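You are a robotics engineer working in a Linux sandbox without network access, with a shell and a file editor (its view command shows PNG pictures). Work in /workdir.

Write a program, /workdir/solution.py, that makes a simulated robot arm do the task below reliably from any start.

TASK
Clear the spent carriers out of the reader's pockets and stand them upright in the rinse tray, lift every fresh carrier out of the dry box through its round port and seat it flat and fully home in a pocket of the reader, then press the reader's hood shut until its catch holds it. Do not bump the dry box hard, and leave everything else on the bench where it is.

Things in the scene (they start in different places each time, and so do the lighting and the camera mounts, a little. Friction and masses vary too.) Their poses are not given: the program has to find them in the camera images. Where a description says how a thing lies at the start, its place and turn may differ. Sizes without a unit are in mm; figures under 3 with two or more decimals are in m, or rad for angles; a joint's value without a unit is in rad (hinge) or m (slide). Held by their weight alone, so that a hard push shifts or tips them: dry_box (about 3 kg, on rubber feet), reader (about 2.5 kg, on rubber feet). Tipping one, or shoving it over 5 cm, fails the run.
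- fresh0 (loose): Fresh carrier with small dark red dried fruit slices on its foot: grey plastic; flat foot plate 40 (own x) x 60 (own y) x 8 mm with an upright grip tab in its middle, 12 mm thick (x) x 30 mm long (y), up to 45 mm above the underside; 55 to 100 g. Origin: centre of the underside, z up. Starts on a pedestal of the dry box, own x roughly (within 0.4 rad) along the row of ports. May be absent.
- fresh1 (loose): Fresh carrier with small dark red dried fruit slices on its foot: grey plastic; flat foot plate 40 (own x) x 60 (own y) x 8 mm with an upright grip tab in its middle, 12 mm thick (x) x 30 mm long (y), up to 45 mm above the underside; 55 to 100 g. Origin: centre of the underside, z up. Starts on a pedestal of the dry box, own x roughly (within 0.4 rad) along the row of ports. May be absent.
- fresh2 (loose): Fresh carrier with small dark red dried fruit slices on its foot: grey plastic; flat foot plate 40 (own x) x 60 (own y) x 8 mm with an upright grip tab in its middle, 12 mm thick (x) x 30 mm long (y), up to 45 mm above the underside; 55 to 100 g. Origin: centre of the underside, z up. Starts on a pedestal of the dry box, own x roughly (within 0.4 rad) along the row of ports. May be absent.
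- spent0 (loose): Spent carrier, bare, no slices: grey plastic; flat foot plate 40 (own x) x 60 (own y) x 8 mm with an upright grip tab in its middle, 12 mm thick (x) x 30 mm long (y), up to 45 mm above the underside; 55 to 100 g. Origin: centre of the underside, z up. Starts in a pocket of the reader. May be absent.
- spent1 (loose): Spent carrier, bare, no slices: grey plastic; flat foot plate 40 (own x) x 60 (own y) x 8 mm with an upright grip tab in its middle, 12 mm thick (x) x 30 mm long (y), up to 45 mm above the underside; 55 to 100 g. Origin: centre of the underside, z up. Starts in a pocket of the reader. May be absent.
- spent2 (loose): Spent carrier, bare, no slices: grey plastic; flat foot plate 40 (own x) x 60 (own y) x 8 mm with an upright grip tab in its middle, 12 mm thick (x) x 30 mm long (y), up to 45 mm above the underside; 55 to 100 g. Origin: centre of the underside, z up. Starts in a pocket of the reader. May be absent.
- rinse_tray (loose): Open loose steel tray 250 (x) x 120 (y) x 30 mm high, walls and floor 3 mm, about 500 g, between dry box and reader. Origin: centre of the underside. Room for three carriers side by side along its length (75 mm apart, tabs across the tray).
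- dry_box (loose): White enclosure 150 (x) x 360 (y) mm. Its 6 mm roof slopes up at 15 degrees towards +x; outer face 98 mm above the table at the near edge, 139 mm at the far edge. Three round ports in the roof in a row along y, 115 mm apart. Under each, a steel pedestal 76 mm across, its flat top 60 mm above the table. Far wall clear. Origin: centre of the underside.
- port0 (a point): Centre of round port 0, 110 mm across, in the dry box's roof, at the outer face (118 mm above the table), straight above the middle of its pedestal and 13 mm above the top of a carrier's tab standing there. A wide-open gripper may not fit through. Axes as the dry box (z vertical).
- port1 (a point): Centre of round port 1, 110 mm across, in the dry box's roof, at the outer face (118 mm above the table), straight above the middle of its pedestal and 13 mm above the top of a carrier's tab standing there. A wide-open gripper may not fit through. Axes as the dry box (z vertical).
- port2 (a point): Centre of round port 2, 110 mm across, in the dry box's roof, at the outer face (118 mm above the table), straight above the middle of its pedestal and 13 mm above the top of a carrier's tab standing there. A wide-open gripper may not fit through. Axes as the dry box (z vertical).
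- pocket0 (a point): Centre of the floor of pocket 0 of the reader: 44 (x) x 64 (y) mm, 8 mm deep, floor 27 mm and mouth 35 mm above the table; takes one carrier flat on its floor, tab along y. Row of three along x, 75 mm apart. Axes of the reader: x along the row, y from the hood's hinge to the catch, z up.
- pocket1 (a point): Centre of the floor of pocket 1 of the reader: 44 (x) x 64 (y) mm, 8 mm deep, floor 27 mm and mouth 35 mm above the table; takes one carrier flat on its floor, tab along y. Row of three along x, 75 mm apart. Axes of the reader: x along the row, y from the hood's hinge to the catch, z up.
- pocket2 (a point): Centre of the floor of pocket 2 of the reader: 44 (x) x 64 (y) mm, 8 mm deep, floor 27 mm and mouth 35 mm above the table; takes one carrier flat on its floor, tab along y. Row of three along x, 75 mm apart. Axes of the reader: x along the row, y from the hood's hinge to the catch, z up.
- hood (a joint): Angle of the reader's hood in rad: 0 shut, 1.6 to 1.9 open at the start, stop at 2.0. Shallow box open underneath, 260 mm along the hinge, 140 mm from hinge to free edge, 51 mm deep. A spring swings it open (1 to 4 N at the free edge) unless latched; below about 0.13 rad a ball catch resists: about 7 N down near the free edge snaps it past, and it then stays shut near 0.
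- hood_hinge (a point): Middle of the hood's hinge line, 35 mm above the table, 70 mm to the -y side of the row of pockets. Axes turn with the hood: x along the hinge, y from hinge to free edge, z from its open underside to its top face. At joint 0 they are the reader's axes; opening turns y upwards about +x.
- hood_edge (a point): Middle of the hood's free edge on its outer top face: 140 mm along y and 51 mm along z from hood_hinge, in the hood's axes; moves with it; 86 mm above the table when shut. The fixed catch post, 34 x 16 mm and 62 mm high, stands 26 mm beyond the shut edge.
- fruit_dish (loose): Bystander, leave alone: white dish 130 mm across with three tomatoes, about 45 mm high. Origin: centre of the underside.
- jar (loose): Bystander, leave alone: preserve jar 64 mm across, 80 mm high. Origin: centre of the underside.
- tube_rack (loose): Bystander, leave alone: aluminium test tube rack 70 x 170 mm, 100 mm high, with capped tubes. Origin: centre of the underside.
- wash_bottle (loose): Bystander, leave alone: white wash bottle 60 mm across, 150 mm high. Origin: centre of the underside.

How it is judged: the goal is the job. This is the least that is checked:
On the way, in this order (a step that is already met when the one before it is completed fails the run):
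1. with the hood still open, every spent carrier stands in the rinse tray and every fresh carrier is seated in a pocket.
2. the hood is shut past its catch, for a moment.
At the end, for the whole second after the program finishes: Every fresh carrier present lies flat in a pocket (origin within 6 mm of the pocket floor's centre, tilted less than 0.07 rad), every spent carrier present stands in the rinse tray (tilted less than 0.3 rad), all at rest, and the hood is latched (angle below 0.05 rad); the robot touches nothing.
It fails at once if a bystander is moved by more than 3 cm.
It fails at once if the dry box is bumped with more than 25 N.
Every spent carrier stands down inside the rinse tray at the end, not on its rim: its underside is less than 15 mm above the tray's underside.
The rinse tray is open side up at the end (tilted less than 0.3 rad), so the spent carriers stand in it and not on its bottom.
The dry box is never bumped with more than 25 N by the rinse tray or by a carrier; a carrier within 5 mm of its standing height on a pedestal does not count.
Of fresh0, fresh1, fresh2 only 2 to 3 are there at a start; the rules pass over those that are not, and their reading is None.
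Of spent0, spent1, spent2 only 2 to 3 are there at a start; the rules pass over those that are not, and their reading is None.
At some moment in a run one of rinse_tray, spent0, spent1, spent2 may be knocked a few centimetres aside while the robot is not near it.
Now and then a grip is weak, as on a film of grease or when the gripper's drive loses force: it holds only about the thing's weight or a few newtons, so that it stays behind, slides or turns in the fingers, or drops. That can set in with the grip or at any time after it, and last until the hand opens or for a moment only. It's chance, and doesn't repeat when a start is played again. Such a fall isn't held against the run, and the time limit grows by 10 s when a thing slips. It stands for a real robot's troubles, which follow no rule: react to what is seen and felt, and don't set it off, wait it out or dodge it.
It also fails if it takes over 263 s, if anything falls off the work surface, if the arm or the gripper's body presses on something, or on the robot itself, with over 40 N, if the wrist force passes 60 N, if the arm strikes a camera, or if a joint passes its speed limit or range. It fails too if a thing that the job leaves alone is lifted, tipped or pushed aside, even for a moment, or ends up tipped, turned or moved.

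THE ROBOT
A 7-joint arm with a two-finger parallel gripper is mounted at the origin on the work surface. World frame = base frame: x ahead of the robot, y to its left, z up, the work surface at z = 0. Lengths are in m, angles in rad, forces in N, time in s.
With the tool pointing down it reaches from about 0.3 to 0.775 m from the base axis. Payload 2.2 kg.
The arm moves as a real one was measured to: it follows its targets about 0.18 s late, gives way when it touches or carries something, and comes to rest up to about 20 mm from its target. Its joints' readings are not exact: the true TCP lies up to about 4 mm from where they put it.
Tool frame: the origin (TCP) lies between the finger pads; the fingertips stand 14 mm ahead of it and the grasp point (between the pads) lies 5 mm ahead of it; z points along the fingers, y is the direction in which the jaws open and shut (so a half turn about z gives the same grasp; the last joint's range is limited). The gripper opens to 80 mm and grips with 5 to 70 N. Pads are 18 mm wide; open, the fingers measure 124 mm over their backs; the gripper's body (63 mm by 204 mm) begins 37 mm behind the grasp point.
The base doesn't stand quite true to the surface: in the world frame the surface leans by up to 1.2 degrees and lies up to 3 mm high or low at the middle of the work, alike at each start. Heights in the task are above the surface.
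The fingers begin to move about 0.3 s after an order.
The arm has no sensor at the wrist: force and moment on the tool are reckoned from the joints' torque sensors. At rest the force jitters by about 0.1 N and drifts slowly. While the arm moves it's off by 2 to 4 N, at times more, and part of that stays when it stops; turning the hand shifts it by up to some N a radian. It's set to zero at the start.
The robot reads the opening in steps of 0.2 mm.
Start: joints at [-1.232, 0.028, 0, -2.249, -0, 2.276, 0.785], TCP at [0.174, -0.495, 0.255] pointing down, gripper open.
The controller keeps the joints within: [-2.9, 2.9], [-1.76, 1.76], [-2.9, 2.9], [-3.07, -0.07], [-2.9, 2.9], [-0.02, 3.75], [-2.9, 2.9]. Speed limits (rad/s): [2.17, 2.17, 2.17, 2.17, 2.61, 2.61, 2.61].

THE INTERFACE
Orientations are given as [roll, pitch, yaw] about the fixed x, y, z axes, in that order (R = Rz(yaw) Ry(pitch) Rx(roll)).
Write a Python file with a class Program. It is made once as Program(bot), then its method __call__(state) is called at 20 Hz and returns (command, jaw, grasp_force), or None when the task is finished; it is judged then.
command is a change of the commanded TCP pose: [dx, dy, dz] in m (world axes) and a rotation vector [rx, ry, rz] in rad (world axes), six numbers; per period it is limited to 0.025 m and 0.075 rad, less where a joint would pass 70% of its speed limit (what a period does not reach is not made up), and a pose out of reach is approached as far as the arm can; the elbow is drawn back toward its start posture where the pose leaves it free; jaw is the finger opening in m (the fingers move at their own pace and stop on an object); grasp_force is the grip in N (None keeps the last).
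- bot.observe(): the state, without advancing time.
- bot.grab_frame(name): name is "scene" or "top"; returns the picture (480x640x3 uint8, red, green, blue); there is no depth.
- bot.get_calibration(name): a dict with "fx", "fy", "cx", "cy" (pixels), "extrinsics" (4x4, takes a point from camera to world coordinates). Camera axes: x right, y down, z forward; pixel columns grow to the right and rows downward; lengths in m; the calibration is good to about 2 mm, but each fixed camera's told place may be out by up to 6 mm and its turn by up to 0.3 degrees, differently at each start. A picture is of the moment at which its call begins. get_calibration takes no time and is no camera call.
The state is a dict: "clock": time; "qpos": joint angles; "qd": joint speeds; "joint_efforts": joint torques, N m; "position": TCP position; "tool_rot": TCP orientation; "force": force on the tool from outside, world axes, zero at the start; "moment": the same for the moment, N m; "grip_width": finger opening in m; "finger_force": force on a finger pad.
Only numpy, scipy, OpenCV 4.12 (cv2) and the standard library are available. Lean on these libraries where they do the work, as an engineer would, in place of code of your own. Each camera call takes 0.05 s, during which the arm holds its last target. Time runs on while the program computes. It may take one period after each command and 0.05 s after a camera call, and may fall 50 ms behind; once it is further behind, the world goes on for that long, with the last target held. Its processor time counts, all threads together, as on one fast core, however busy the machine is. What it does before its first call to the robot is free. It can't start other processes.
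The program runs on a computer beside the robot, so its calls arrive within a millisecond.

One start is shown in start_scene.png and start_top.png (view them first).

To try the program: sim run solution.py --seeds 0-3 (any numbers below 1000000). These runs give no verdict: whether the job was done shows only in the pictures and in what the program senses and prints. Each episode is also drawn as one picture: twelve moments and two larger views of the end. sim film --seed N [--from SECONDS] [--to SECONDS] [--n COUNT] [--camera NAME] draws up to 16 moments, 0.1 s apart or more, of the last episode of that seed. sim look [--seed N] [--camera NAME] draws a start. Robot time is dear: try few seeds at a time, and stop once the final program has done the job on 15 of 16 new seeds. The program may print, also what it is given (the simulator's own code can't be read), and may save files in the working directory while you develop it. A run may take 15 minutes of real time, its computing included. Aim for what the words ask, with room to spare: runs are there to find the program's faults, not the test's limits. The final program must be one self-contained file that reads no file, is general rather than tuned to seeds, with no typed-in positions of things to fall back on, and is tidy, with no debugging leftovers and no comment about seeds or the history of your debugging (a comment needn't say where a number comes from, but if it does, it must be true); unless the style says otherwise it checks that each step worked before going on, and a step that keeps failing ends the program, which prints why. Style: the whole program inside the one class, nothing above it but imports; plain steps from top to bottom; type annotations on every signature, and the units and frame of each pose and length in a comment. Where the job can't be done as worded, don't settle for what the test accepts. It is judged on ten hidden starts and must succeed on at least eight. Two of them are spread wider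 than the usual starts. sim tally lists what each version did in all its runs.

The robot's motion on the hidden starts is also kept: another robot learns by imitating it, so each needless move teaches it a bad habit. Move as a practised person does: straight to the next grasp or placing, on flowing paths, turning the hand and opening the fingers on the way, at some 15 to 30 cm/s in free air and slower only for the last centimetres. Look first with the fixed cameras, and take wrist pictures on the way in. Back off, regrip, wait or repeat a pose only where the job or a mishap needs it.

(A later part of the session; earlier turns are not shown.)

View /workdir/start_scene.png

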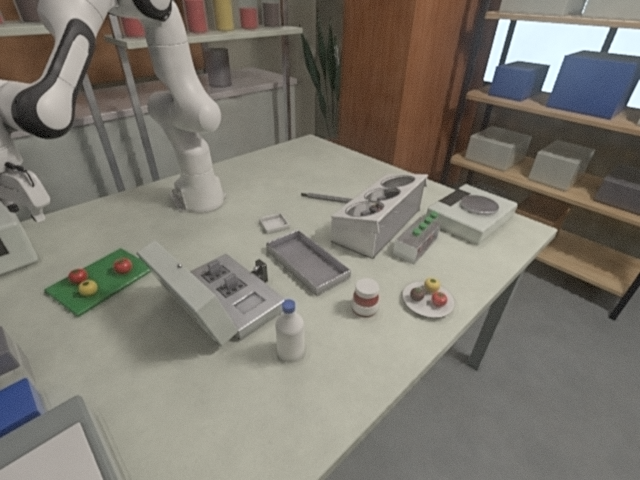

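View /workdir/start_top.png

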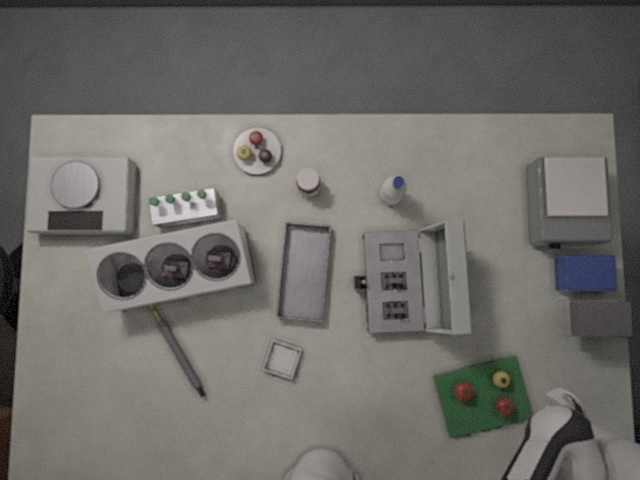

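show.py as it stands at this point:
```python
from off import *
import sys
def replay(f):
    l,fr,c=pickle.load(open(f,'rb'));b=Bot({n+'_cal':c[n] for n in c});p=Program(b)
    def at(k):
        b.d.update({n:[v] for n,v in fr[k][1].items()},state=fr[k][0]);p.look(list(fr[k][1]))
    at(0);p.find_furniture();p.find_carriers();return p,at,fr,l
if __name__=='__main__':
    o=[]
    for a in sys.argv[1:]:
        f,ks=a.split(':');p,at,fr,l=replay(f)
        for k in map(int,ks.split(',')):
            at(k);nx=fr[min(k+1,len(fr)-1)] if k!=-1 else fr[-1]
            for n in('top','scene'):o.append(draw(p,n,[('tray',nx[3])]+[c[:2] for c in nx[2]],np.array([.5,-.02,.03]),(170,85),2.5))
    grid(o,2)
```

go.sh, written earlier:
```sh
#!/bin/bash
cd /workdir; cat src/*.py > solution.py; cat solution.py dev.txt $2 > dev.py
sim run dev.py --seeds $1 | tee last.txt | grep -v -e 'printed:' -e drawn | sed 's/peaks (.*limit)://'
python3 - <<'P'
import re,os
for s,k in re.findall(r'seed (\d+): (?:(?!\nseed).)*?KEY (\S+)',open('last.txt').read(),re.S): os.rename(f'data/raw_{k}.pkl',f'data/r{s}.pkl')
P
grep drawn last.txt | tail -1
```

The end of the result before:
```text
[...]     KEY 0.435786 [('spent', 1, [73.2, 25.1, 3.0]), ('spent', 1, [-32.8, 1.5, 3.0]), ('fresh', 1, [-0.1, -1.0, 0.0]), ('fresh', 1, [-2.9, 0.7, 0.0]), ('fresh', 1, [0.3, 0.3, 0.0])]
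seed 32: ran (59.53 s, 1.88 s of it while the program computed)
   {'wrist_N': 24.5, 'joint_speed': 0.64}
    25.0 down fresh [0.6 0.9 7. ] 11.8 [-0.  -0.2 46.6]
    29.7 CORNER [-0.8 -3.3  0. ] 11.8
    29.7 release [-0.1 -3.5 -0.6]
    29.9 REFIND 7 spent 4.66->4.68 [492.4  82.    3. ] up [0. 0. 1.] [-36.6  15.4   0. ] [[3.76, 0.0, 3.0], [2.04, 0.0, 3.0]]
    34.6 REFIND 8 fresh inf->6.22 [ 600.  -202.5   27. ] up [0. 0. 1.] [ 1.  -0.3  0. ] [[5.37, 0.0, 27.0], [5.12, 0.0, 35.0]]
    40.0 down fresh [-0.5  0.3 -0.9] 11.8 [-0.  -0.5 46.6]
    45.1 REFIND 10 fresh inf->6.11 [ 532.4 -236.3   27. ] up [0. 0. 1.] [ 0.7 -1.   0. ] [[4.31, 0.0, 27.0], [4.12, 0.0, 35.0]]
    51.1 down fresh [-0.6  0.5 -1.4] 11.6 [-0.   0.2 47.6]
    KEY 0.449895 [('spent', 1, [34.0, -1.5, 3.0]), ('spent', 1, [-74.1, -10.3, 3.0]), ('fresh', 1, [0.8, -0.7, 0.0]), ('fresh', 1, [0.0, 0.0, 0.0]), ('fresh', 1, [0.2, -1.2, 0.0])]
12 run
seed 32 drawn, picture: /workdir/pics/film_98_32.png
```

```bash
cd /workdir; for i in $(seq 21 32); do cp data/r$i.pkl keep/b$i.pkl; done; cat > t9.py <<'E'
from show import *
import copy
rows=[];info=[]
for f in 'a4 a5 a6 a7 a8 a9 a20 a21 a22 a23 a25 a26 b22 b24 b32'.split():
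    p,at,fr,l=replay(f'keep/{f}.pkl');cam=p.cameras['top'];V=[]
    F=[c.pose for c in p.carriers if c.kind=='fresh'];V.append(F)
    a=np.linspace(0,6.283,40);m=np.zeros_like(cam.grey)
    for y in p.PORT_Y:
        c=np.c_[.049*np.cos(a),y+.050*np.sin(a),.116+.268*.049*np.cos(a)];cv2.fillConvexPoly(m,np.int32(p.project(cam,p.apply(p.box,c)).round()),1.)
    m=cv2.erode(m,np.ones((3,3)))
    cam.slope=cam.slope*m[...,None];cam.spots['red']*=1
    re=lambda:V.append([p.fit('fresh',T,.006,.1,['top'])[1] for T in F])
    re();M=p.models['fresh'];E=M.edges;M.edges=E[E[:,2]>.0075];re();M.edges=E[E[:,2]>.0445];re();sp=M.spots;M.spots=sp[:0];re();M.spots=sp;cam.slope*=0;re()
    for k in range(1,min(len(fr)-1,14)):at(k);p.sight_wrist()
    T=[]
    for x in l:p.sense(x);T.append(p.tcp)
    T=np.array(T);h=np.array([.01<x['grip_width']<.0135 for x in l]+[False]).astype(int)
    for s,e in zip(np.nonzero(np.diff(h)>0)[0]+2,np.nonzero(np.diff(h)<0)[0]):
        if T[s,1,3]<0.03 or T[s,2,3]<.09:continue
        low=[t for t in T[s:e] if t[2,3]<.082]
        if len(low)<50:continue
        pk=p.for_arm(p.nearest(p.pockets(),low[-1]));w=np.max([p.within(pk,t@p.level_pose([0,0,.041])) for t in low[12:]],0)[:2]-.0022
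        r=[];rx=[]
        for v in V:
            C=p.nearest(v,T[s]);g=p.within(p.for_arm(C),T[s]@p.level_pose([0,0,.041]))*np.sign(C[0,0]);r.append(1e3*(w[1]-g[1]))
        rows.append(r);info.append([1,T[s,1,3]-.3,pk[1,3]+.3,np.arctan(C[1,0]/C[0,0]),yaw(pk)]);print(f,'x %.1f'%(1e3*w[0]),np.round(r,1),np.round(info[-1][1:],2))
rows=np.array(rows);print(rows.mean(0),rows.std(0));w=np.linalg.lstsq(info,rows)[0];print(w,(rows-info@w).std(0))
E
python3 t9.py
```

```text
a4 x 3.6 [-1.4 -1.4 -1.5 -1.7 -2.7 -1.5] [-0.12  0.03 -0.45  0.01]
a4 x 3.7 [-0.7 -0.5 -0.5 -0.   0.9 -0.6] [-0.01  0.03 -0.15  0.01]
a5 x 2.1 [-1.7 -1.7 -2.2 -1.3 -1.9 -1.4] [-0.16 -0.06 -0.61 -0.13]
a5 x 2.3 [1.  1.  1.  1.7 2.  1. ] [-0.06 -0.05 -0.04 -0.13]
a6 x 1.1 [1.7 2.  1.7 1.  1.1 1. ] [ 0.02 -0.07  0.41 -0.08]
a6 x 1.2 [1.2 1.2 1.5 0.9 1.6 1.1] [ 0.13 -0.07  0.6  -0.08]
a7 x 1.9 [1.1 0.9 0.9 1.3 0.9 0.6] [-0.01  0.01  0.53  0.03]
a7 x 1.7 [0.6 1.1 0.3 0.6 0.2 0.9] [0.11 0.01 0.25 0.03]
a7 x 0.7 [-1.5 -1.5 -1.5 -1.8 -1.8 -1.6] [ 0.2   0.02 -0.04  0.03]
a8 x 2.5 [ 0.8  1.   1.  -0.8 -1.9  1.3] [-0.09 -0.05  0.24 -0.25]
a8 x 2.6 [1.8 1.8 1.8 2.9 4.  1.5] [ 0.02 -0.07  0.49 -0.25]
a9 x 0.6 [0.3 0.3 0.6 1.1 0.7 0.6] [-0.18 -0.03  0.38 -0.1 ]
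a9 x 3.1 [1.2 1.5 1.2 1.3 2.8 0.2] [ 0.04 -0.03  0.21 -0.1 ]
a20 x 1.8 [-1.9 -1.9 -1.9 -1.9 -3.5 -1.5] [-0.17  0.07 -0.47  0.09]
a20 x 2.3 [-0.7 -0.7 -1.  -1.3 -1.2 -0.9] [ 0.06  0.06 -0.49  0.09]
a21 x 1.8 [2.1 2.6 2.6 2.1 2.2 2.3] [0.09 0.16 0.15 0.28]
a21 x 2.0 [4.1 4.  3.4 3.3 3.1 3.2] [0.21 0.14 0.38 0.28]
a22 x -0.8 [-0.9 -0.9 -0.9 -1.2 -0.8 -1.6] [-0.21 -0.05  0.17  0.11]
a22 x 0.2 [ 0.6  0.6 -0.2 -0.1  0.  -0.2] [-0.1  -0.06 -0.04  0.11]
a22 x 0.5 [3.3 3.4 1.9 1.7 2.  1.5] [ 0.01 -0.07  0.23  0.11]
a23 x 0.8 [1.  1.  1.3 1.3 1.  1.2] [-0.21  0.03  0.02 -0.63]
a23 x 2.8 [ 1.2  1.2  1.2  0.  -0.9  1. ] [-0.08 -0.02  0.29 -0.63]
a23 x 1.6 [ 0.6  0.6  0.6  1.1  2.6 -0. ] [ 0.03 -0.06  0.35 -0.63]
a25 x 0.6 [-0.7 -0.7 -0.5 -1.4 -1.6 -1.2] [-0.14  0.04 -0.31  0.42]
a25 x 1.5 [0.6 1.3 1.3 0.7 0.4 1.1] [ 0.06  0.01 -0.41  0.42]
a26 x 0.9 [-1.  -1.  -0.5 -0.9 -1.3 -0.4] [-0.05 -0.01  0.31 -0.02]
a26 x 1.9 [1.2 0.9 0.8 1.3 1.6 0.7] [ 0.07 -0.01  0.29 -0.02]
a26 x 0.5 [-2.3 -2.3 -2.5 -2.6 -3.5 -2.6] [ 0.19 -0.02 -0.13 -0.02]
b22 x -1.2 [-1.4 -1.4 -1.4 -1.6 -1.3 -2. ] [-0.21 -0.05  0.17  0.11]
b22 x 0.6 [3.5 3.6 2.1 1.9 2.3 1.8] [ 0.02 -0.07  0.23  0.11]
b24 x 2.4 [-2.3 -2.3 -2.4 -1.9 -2.2 -2. ] [-0.24  0.02 -0.   -0.22]
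b24 x 1.8 [-4.5 -4.5 -4.8 -4.2 -3.8 -4.8] [-0.12  0.    0.13 -0.22]
b24 x 1.0 [-5.  -5.  -5.  -5.2 -5.2 -5.2] [-0.01 -0.01  0.3  -0.22]
b32 x -0.4 [-3.4 -3.4 -3.4 -2.3 -2.3 -2.9] [-0.03  0.09 -0.01  0.46]
[-0.047  0.016 -0.147 -0.17  -0.193 -0.282] [2.071 2.109 1.983 1.92  2.224 1.868]
[[-0.124 -0.037 -0.241 -0.277 -0.329 -0.341]
 [ 4.21   4.559  3.597  3.256  4.401  3.43 ]
 [-3.197 -3.307 -0.394 -0.096 -3.315  0.647]
 [ 2.252  2.137  2.317  2.316  2.87   1.832]
 [ 0.75   0.894  0.505  0.349  0.488  0.222]] [1.82  1.861 1.755 1.699 1.891 1.698]
```

```bash
cd /workdir; cat > t10.py <<'E'
from show import *
for f in 'b24 b22 a26 b32'.split():
    p,at,fr,l=replay(f'keep/{f}.pkl')
    for k in range(1,len(fr)-1):at(k);p.sight_wrist()
    print(f)
    for P,s in p.sightings:print('  ',P,(1e3*s).round(1),(1e3*(p.for_arm(p.level_pose(P))[:2,3]-P[:2]+s)).round(1),(1e3*(P-p.for_arm(p.level_pose(P-[0,0,.31]))[:3,3])[:2]).round(1))
E
python3 t10.py
cat > e5.txt <<'E'

Dev=Program
class Program(Dev):
    def survey(s): s.look(['top']);s.sight_wrist()
    def run(s):
        s.look(frames=3);s.find_furniture();s.find_carriers();s.bystanders=s.find_bystanders();s.start_control()
        yield from s.travel(s.hand_on(s.raised(s.pockets()[1],.05)));yield from s.hold(1);s.survey()
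        F=[c for c in s.carriers if c.kind=='fresh']
        for mode in('lean','ends'):
            H=[]
            for c in F:
                g=s.easier_half_turn(s.for_arm(c.pose)@s.tab_grip(mode=='ends',0));s.jaw=.042 if mode=='ends' else .028;j=s.jaw
                if mode=='lean':g=s.displaced(g,[0,0,0,*(-.08*c.pose[:3,1]*np.sign(c.pose[1,1]))])
                yield from s.travel(s.raised(g,.032));yield from s.feel_down(g,.05);yield from s.work_jaw(0.);yield from s.hold(.2,True);H.append(s.tcp)
                yield from s.work_jaw(j)
            yield from s.travel(s.hand_on(s.level_pose([.35,-.2,.2])));yield from s.hold(.4);s.look(frames=2)
            for c,h in zip(F,H):
                T=s.fit('fresh',c.pose,.009,.1,['top'])[1];s.P(mode,c.pose[:2,3],'moved',mm(s.within(c.pose,T)[:2]),mm(s.difference(c.pose,T)[5]),'carrier-hand',mm(-s.within(s.for_arm(T),h)[:2]));c.pose=T
E
./go.sh 21-24 e5.txt | grep -v KEY
```

```text
b24
   [ 0.454 -0.287  0.458] [-4.1  8.6] [-0.1 -0. ] [-4.9  8.2]
   [ 0.475 -0.283  0.356] [-4.3  8.4] [ 0.1 -0. ] [-5.3  8.2]
   [ 0.612 -0.076  0.332] [-5.8  6.7] [-0.5  0. ] [-5.9  6.9]
   [ 0.623 -0.317  0.356] [-5.1  9.4] [0.6 0.7] [-6.2  8.3]
   [0.627 0.    0.332] [-5.8  6. ] [-0.5 -0.1] [-5.9  6.4]
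   [0.408 0.062 0.387] [-3.   5.6] [ 0.5 -0.3] [-4.4  6.3]
   [ 0.475 -0.285  0.355] [-4.5  8.8] [-0.1  0.4] [-5.3  8.2]
   [0.368 0.175 0.388] [-2.6  4.9] [ 0.5 -0.2] [-4.1  5.8]
   [ 0.548 -0.302  0.355] [-5.1  8.8] [-0.1  0.3] [-5.7  8.3]
   [0.353 0.287 0.388] [-2.6  4.5] [0.2 0.1] [-3.9  5.2]
   [ 0.621 -0.318  0.355] [-5.8  9.2] [-0.2  0.5] [-6.2  8.3]
   [ 0.508 -0.484  0.442] [-4.7  9. ] [ 0.  -1.4] [-5.5  9.5]
   [ 0.557 -0.255  0.432] [-5.4  8.4] [-0.5  0.1] [-5.5  8. ]
b22
   [ 0.345 -0.383  0.439] [-4.3 -1.1] [-3.   1.7] [-4.6 -4. ]
   [ 0.362 -0.373  0.356] [-4.1 -1.9] [-2.   1.1] [-5.5 -4.2]
   [ 0.564 -0.143  0.331] [-3.  -3.2] [-0.4 -0.7] [-6.  -3.9]
   [ 0.512 -0.355  0.356] [-4.5 -2.8] [-2.4 -0.4] [-5.5 -3.7]
   [ 0.633 -0.115  0.332] [-3.  -3.8] [ 0.  -1.3] [-6.2 -3.8]
   [ 0.438 -0.363  0.355] [-4.1 -1.9] [-2.   0.8] [-5.5 -4. ]
   [ 0.703 -0.088  0.33 ] [-3.6 -3.9] [-0.1 -1.4] [-6.6 -3.9]
   [0.5   0.081 0.387] [-1.1 -3.4] [ 0.8 -0.5] [-5.2 -4.1]
   [ 0.508 -0.355  0.355] [-4.5 -2.4] [-2.4 -0. ] [-5.5 -3.7]
   [0.501 0.197 0.388] [-0.4 -3.9] [ 1.5 -0.5] [-5.2 -4.5]
   [ 0.433 -0.364  0.356] [-4.9 -2.1] [-2.8  0.6] [-5.4 -4. ]
   [0.502 0.309 0.389] [-0.2 -3.8] [1.7 0.2] [-5.3 -4.9]
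   [ 0.36  -0.368  0.357] [-4.1 -1.5] [-2.   1.5] [-5.5 -4.2]
   [ 0.462 -0.56   0.428] [15.3 -4.3] [16.6 -1.6] [-4.7 -3.9]
   [ 0.431 -0.317  0.433] [-4.5 -1.9] [-3.3  0.4] [-4.6 -3.6]
a26
   [ 0.38  -0.325  0.447] [-8.8  2.6] [-1.2 -0.8] [-8.5  2.7]
   [ 0.407 -0.315  0.356] [-7.9  3.2] [0.1 0.3] [-8.8  2.4]
   [0.496 0.01  0.331] [-6.6 -0.4] [-0.2 -0.5] [-7.   0.1]
   [ 0.556 -0.317  0.356] [-8.6  2.6] [0.4 0.6] [-9.6  1.4]
   [ 0.526 -0.056  0.332] [-7.3  0. ] [-0.3 -0.3] [-7.6  0.2]
   [0.43  0.244 0.388] [-3.2 -1.9] [ 0.9 -0.8] [-4.9 -0.7]
   [ 0.478 -0.318  0.356] [-8.6  3.2] [-0.1  0.7] [-9.1  2. ]
   [0.42  0.367 0.389] [-2.8 -1.9] [0.4 0. ] [-3.9 -1.2]
   [ 0.403 -0.314  0.356] [-7.9  3.6] [0.  0.7] [-8.7  2.4]
   [0.413 0.492 0.39 ] [-2.6 -2.6] [-0.3  0.1] [-3.  -1.8]
   [ 0.552 -0.319  0.356] [-8.8  2.8] [0.2 0.8] [-9.5  1.5]
   [ 0.477 -0.509  0.44 ] [-9.6  3.2] [ 0. -1.] [-10.3   3.2]
   [ 0.478 -0.271  0.432] [-8.1  2.4] [-0.1  0.1] [-8.7  1.8]
b32
   [ 0.448 -0.284  0.438] [-2.2  6.4] [-0.5 -0.6] [-1.8  7.4]
   [ 0.467 -0.277  0.356] [-1.3  7.1] [0.4 0. ] [-1.9  7.4]
   [0.532 0.059 0.332] [-1.1  6.7] [-0.1 -0.1] [-1.1  7.2]
   [ 0.601 -0.212  0.357] [-1.5  7.3] [0.1 0.6] [-1.8  7.1]
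   [0.588 0.017 0.332] [-1.3  6.9] [-0.2  0.2] [-1.2  7. ]
   [0.431 0.272 0.388] [0.2 6.8] [ 0.7 -0.2] [-0.6  7.4]
   [ 0.599 -0.215  0.356] [-1.7  7.5] [-0.1  0.8] [-1.8  7.1]
   [0.408 0.367 0.388] [0.  6.6] [ 0.3 -0.5] [-0.4  7.5]
   [ 0.53  -0.248  0.356] [-2.2  7.3] [-0.5  0.4] [-1.8  7.3]
   [0.387 0.495 0.389] [-0.2  7.5] [-0.2  0.2] [-0.2  7.6]
   [ 0.461 -0.282  0.356] [-2.3  7.3] [-0.6  0.2] [-1.9  7.4]
   [ 0.621 -0.419  0.429] [-1.5  6. ] [ 0.6 -0.9] [-2.2  7.1]
   [ 0.511 -0.204  0.433] [-1.5  6.9] [0.  0.1] [-1.7  7.2]
seed 21: ran (30.76 s, 1.11 s of it while the program computed)
   {'wrist_N': 3.16, 'joint_speed': 0.45}
    17.2 lean [0.548 0.391] moved [3.4 2.5] 0.0 carrier-hand [0.1 2.8]
    17.2 lean [0.518 0.511] moved [ 1.7 -0.4] -16.7 carrier-hand [ 0.4 -0.1]
    29.3 ends [0.551 0.394] moved [-0.8  3.9] 0.0 carrier-hand [-1.8  4.7]
    29.3 ends [0.519 0.512] moved [0.3 5.2] -33.3 carrier-hand [-1.6  5.9]
seed 22: ran (40.28 s, 1.13 s of it while the program computed)
   {'wrist_N': 3.36, 'joint_speed': 0.45}
    20.4 lean [0.521 0.194] moved [ 5.  -0.3] -16.7 carrier-hand [0.6 2.4]
    20.4 lean [0.52  0.082] moved [ 1.6 -0.5] 0.0 carrier-hand [ 1.3 -1. ]
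    20.4 lean [0.522 0.311] moved [ 1.8 -0.8] -16.7 carrier-hand [1.1 0.2]
    38.8 ends [0.526 0.193] moved [-0.1  3. ] 0.0 carrier-hand [0.1 3.8]
    38.8 ends [0.521 0.081] moved [-0.7  4.1] -16.7 carrier-hand [-0.8  2.7]
    38.8 ends [0.524 0.311] moved [0.9 3.2] -33.3 carrier-hand [0.1 3.8]
seed 23: ran (38.88 s, 1.12 s of it while the program computed)
   {'wrist_N': 3.34, 'joint_speed': 0.65}
    19.2 lean [0.565 0.09 ] moved [ 3.7 -0.2] 0.0 carrier-hand [-0.6  4.5]
    19.2 lean [0.532 0.322] moved [1.8 0. ] 0.0 carrier-hand [0.9 1.2]
    19.2 lean [0.555 0.21 ] moved [ 1.2 -0.4] 33.3 carrier-hand [ 1.  -0.7]
    37.4 ends [0.569 0.09 ] moved [0.1 2.7] -16.7 carrier-hand [-0.5  2.7]
    37.4 ends [0.534 0.323] moved [-0.1  4. ] 16.7 carrier-hand [-0.2  4.3]
    37.4 ends [0.557 0.21 ] moved [-0.3  6.3] 16.7 carrier-hand [0.  5.2]
seed 24: ran (36.73 s, 1.03 s of it while the program computed)
   {'wrist_N': 4.46, 'joint_speed': 0.68}
    19.1 lean [0.424 0.07 ] moved [ 1.  -0.7] 33.3 carrier-hand [-1.   0.6]
    19.1 lean [0.384 0.184] moved [-0.8 -0.6] 33.3 carrier-hand [-0.8 -1. ]
    19.1 lean [0.368 0.3  ] moved [0. 0.] 0.0 carrier-hand [-1.1  0. ]
    35.2 ends [0.425 0.069] moved [0.  1.3] 16.7 carrier-hand [-0.1  0.8]
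    35.2 ends [0.383 0.183] moved [-0.2  0.4] 0.0 carrier-hand [-0.3  1.1]
    35.2 ends [0.368 0.3  ] moved [-0.3  2.2] 33.3 carrier-hand [-0.6  2.7]
4 run
seed 24 drawn, picture: /workdir/pics/film_102_24.png
```

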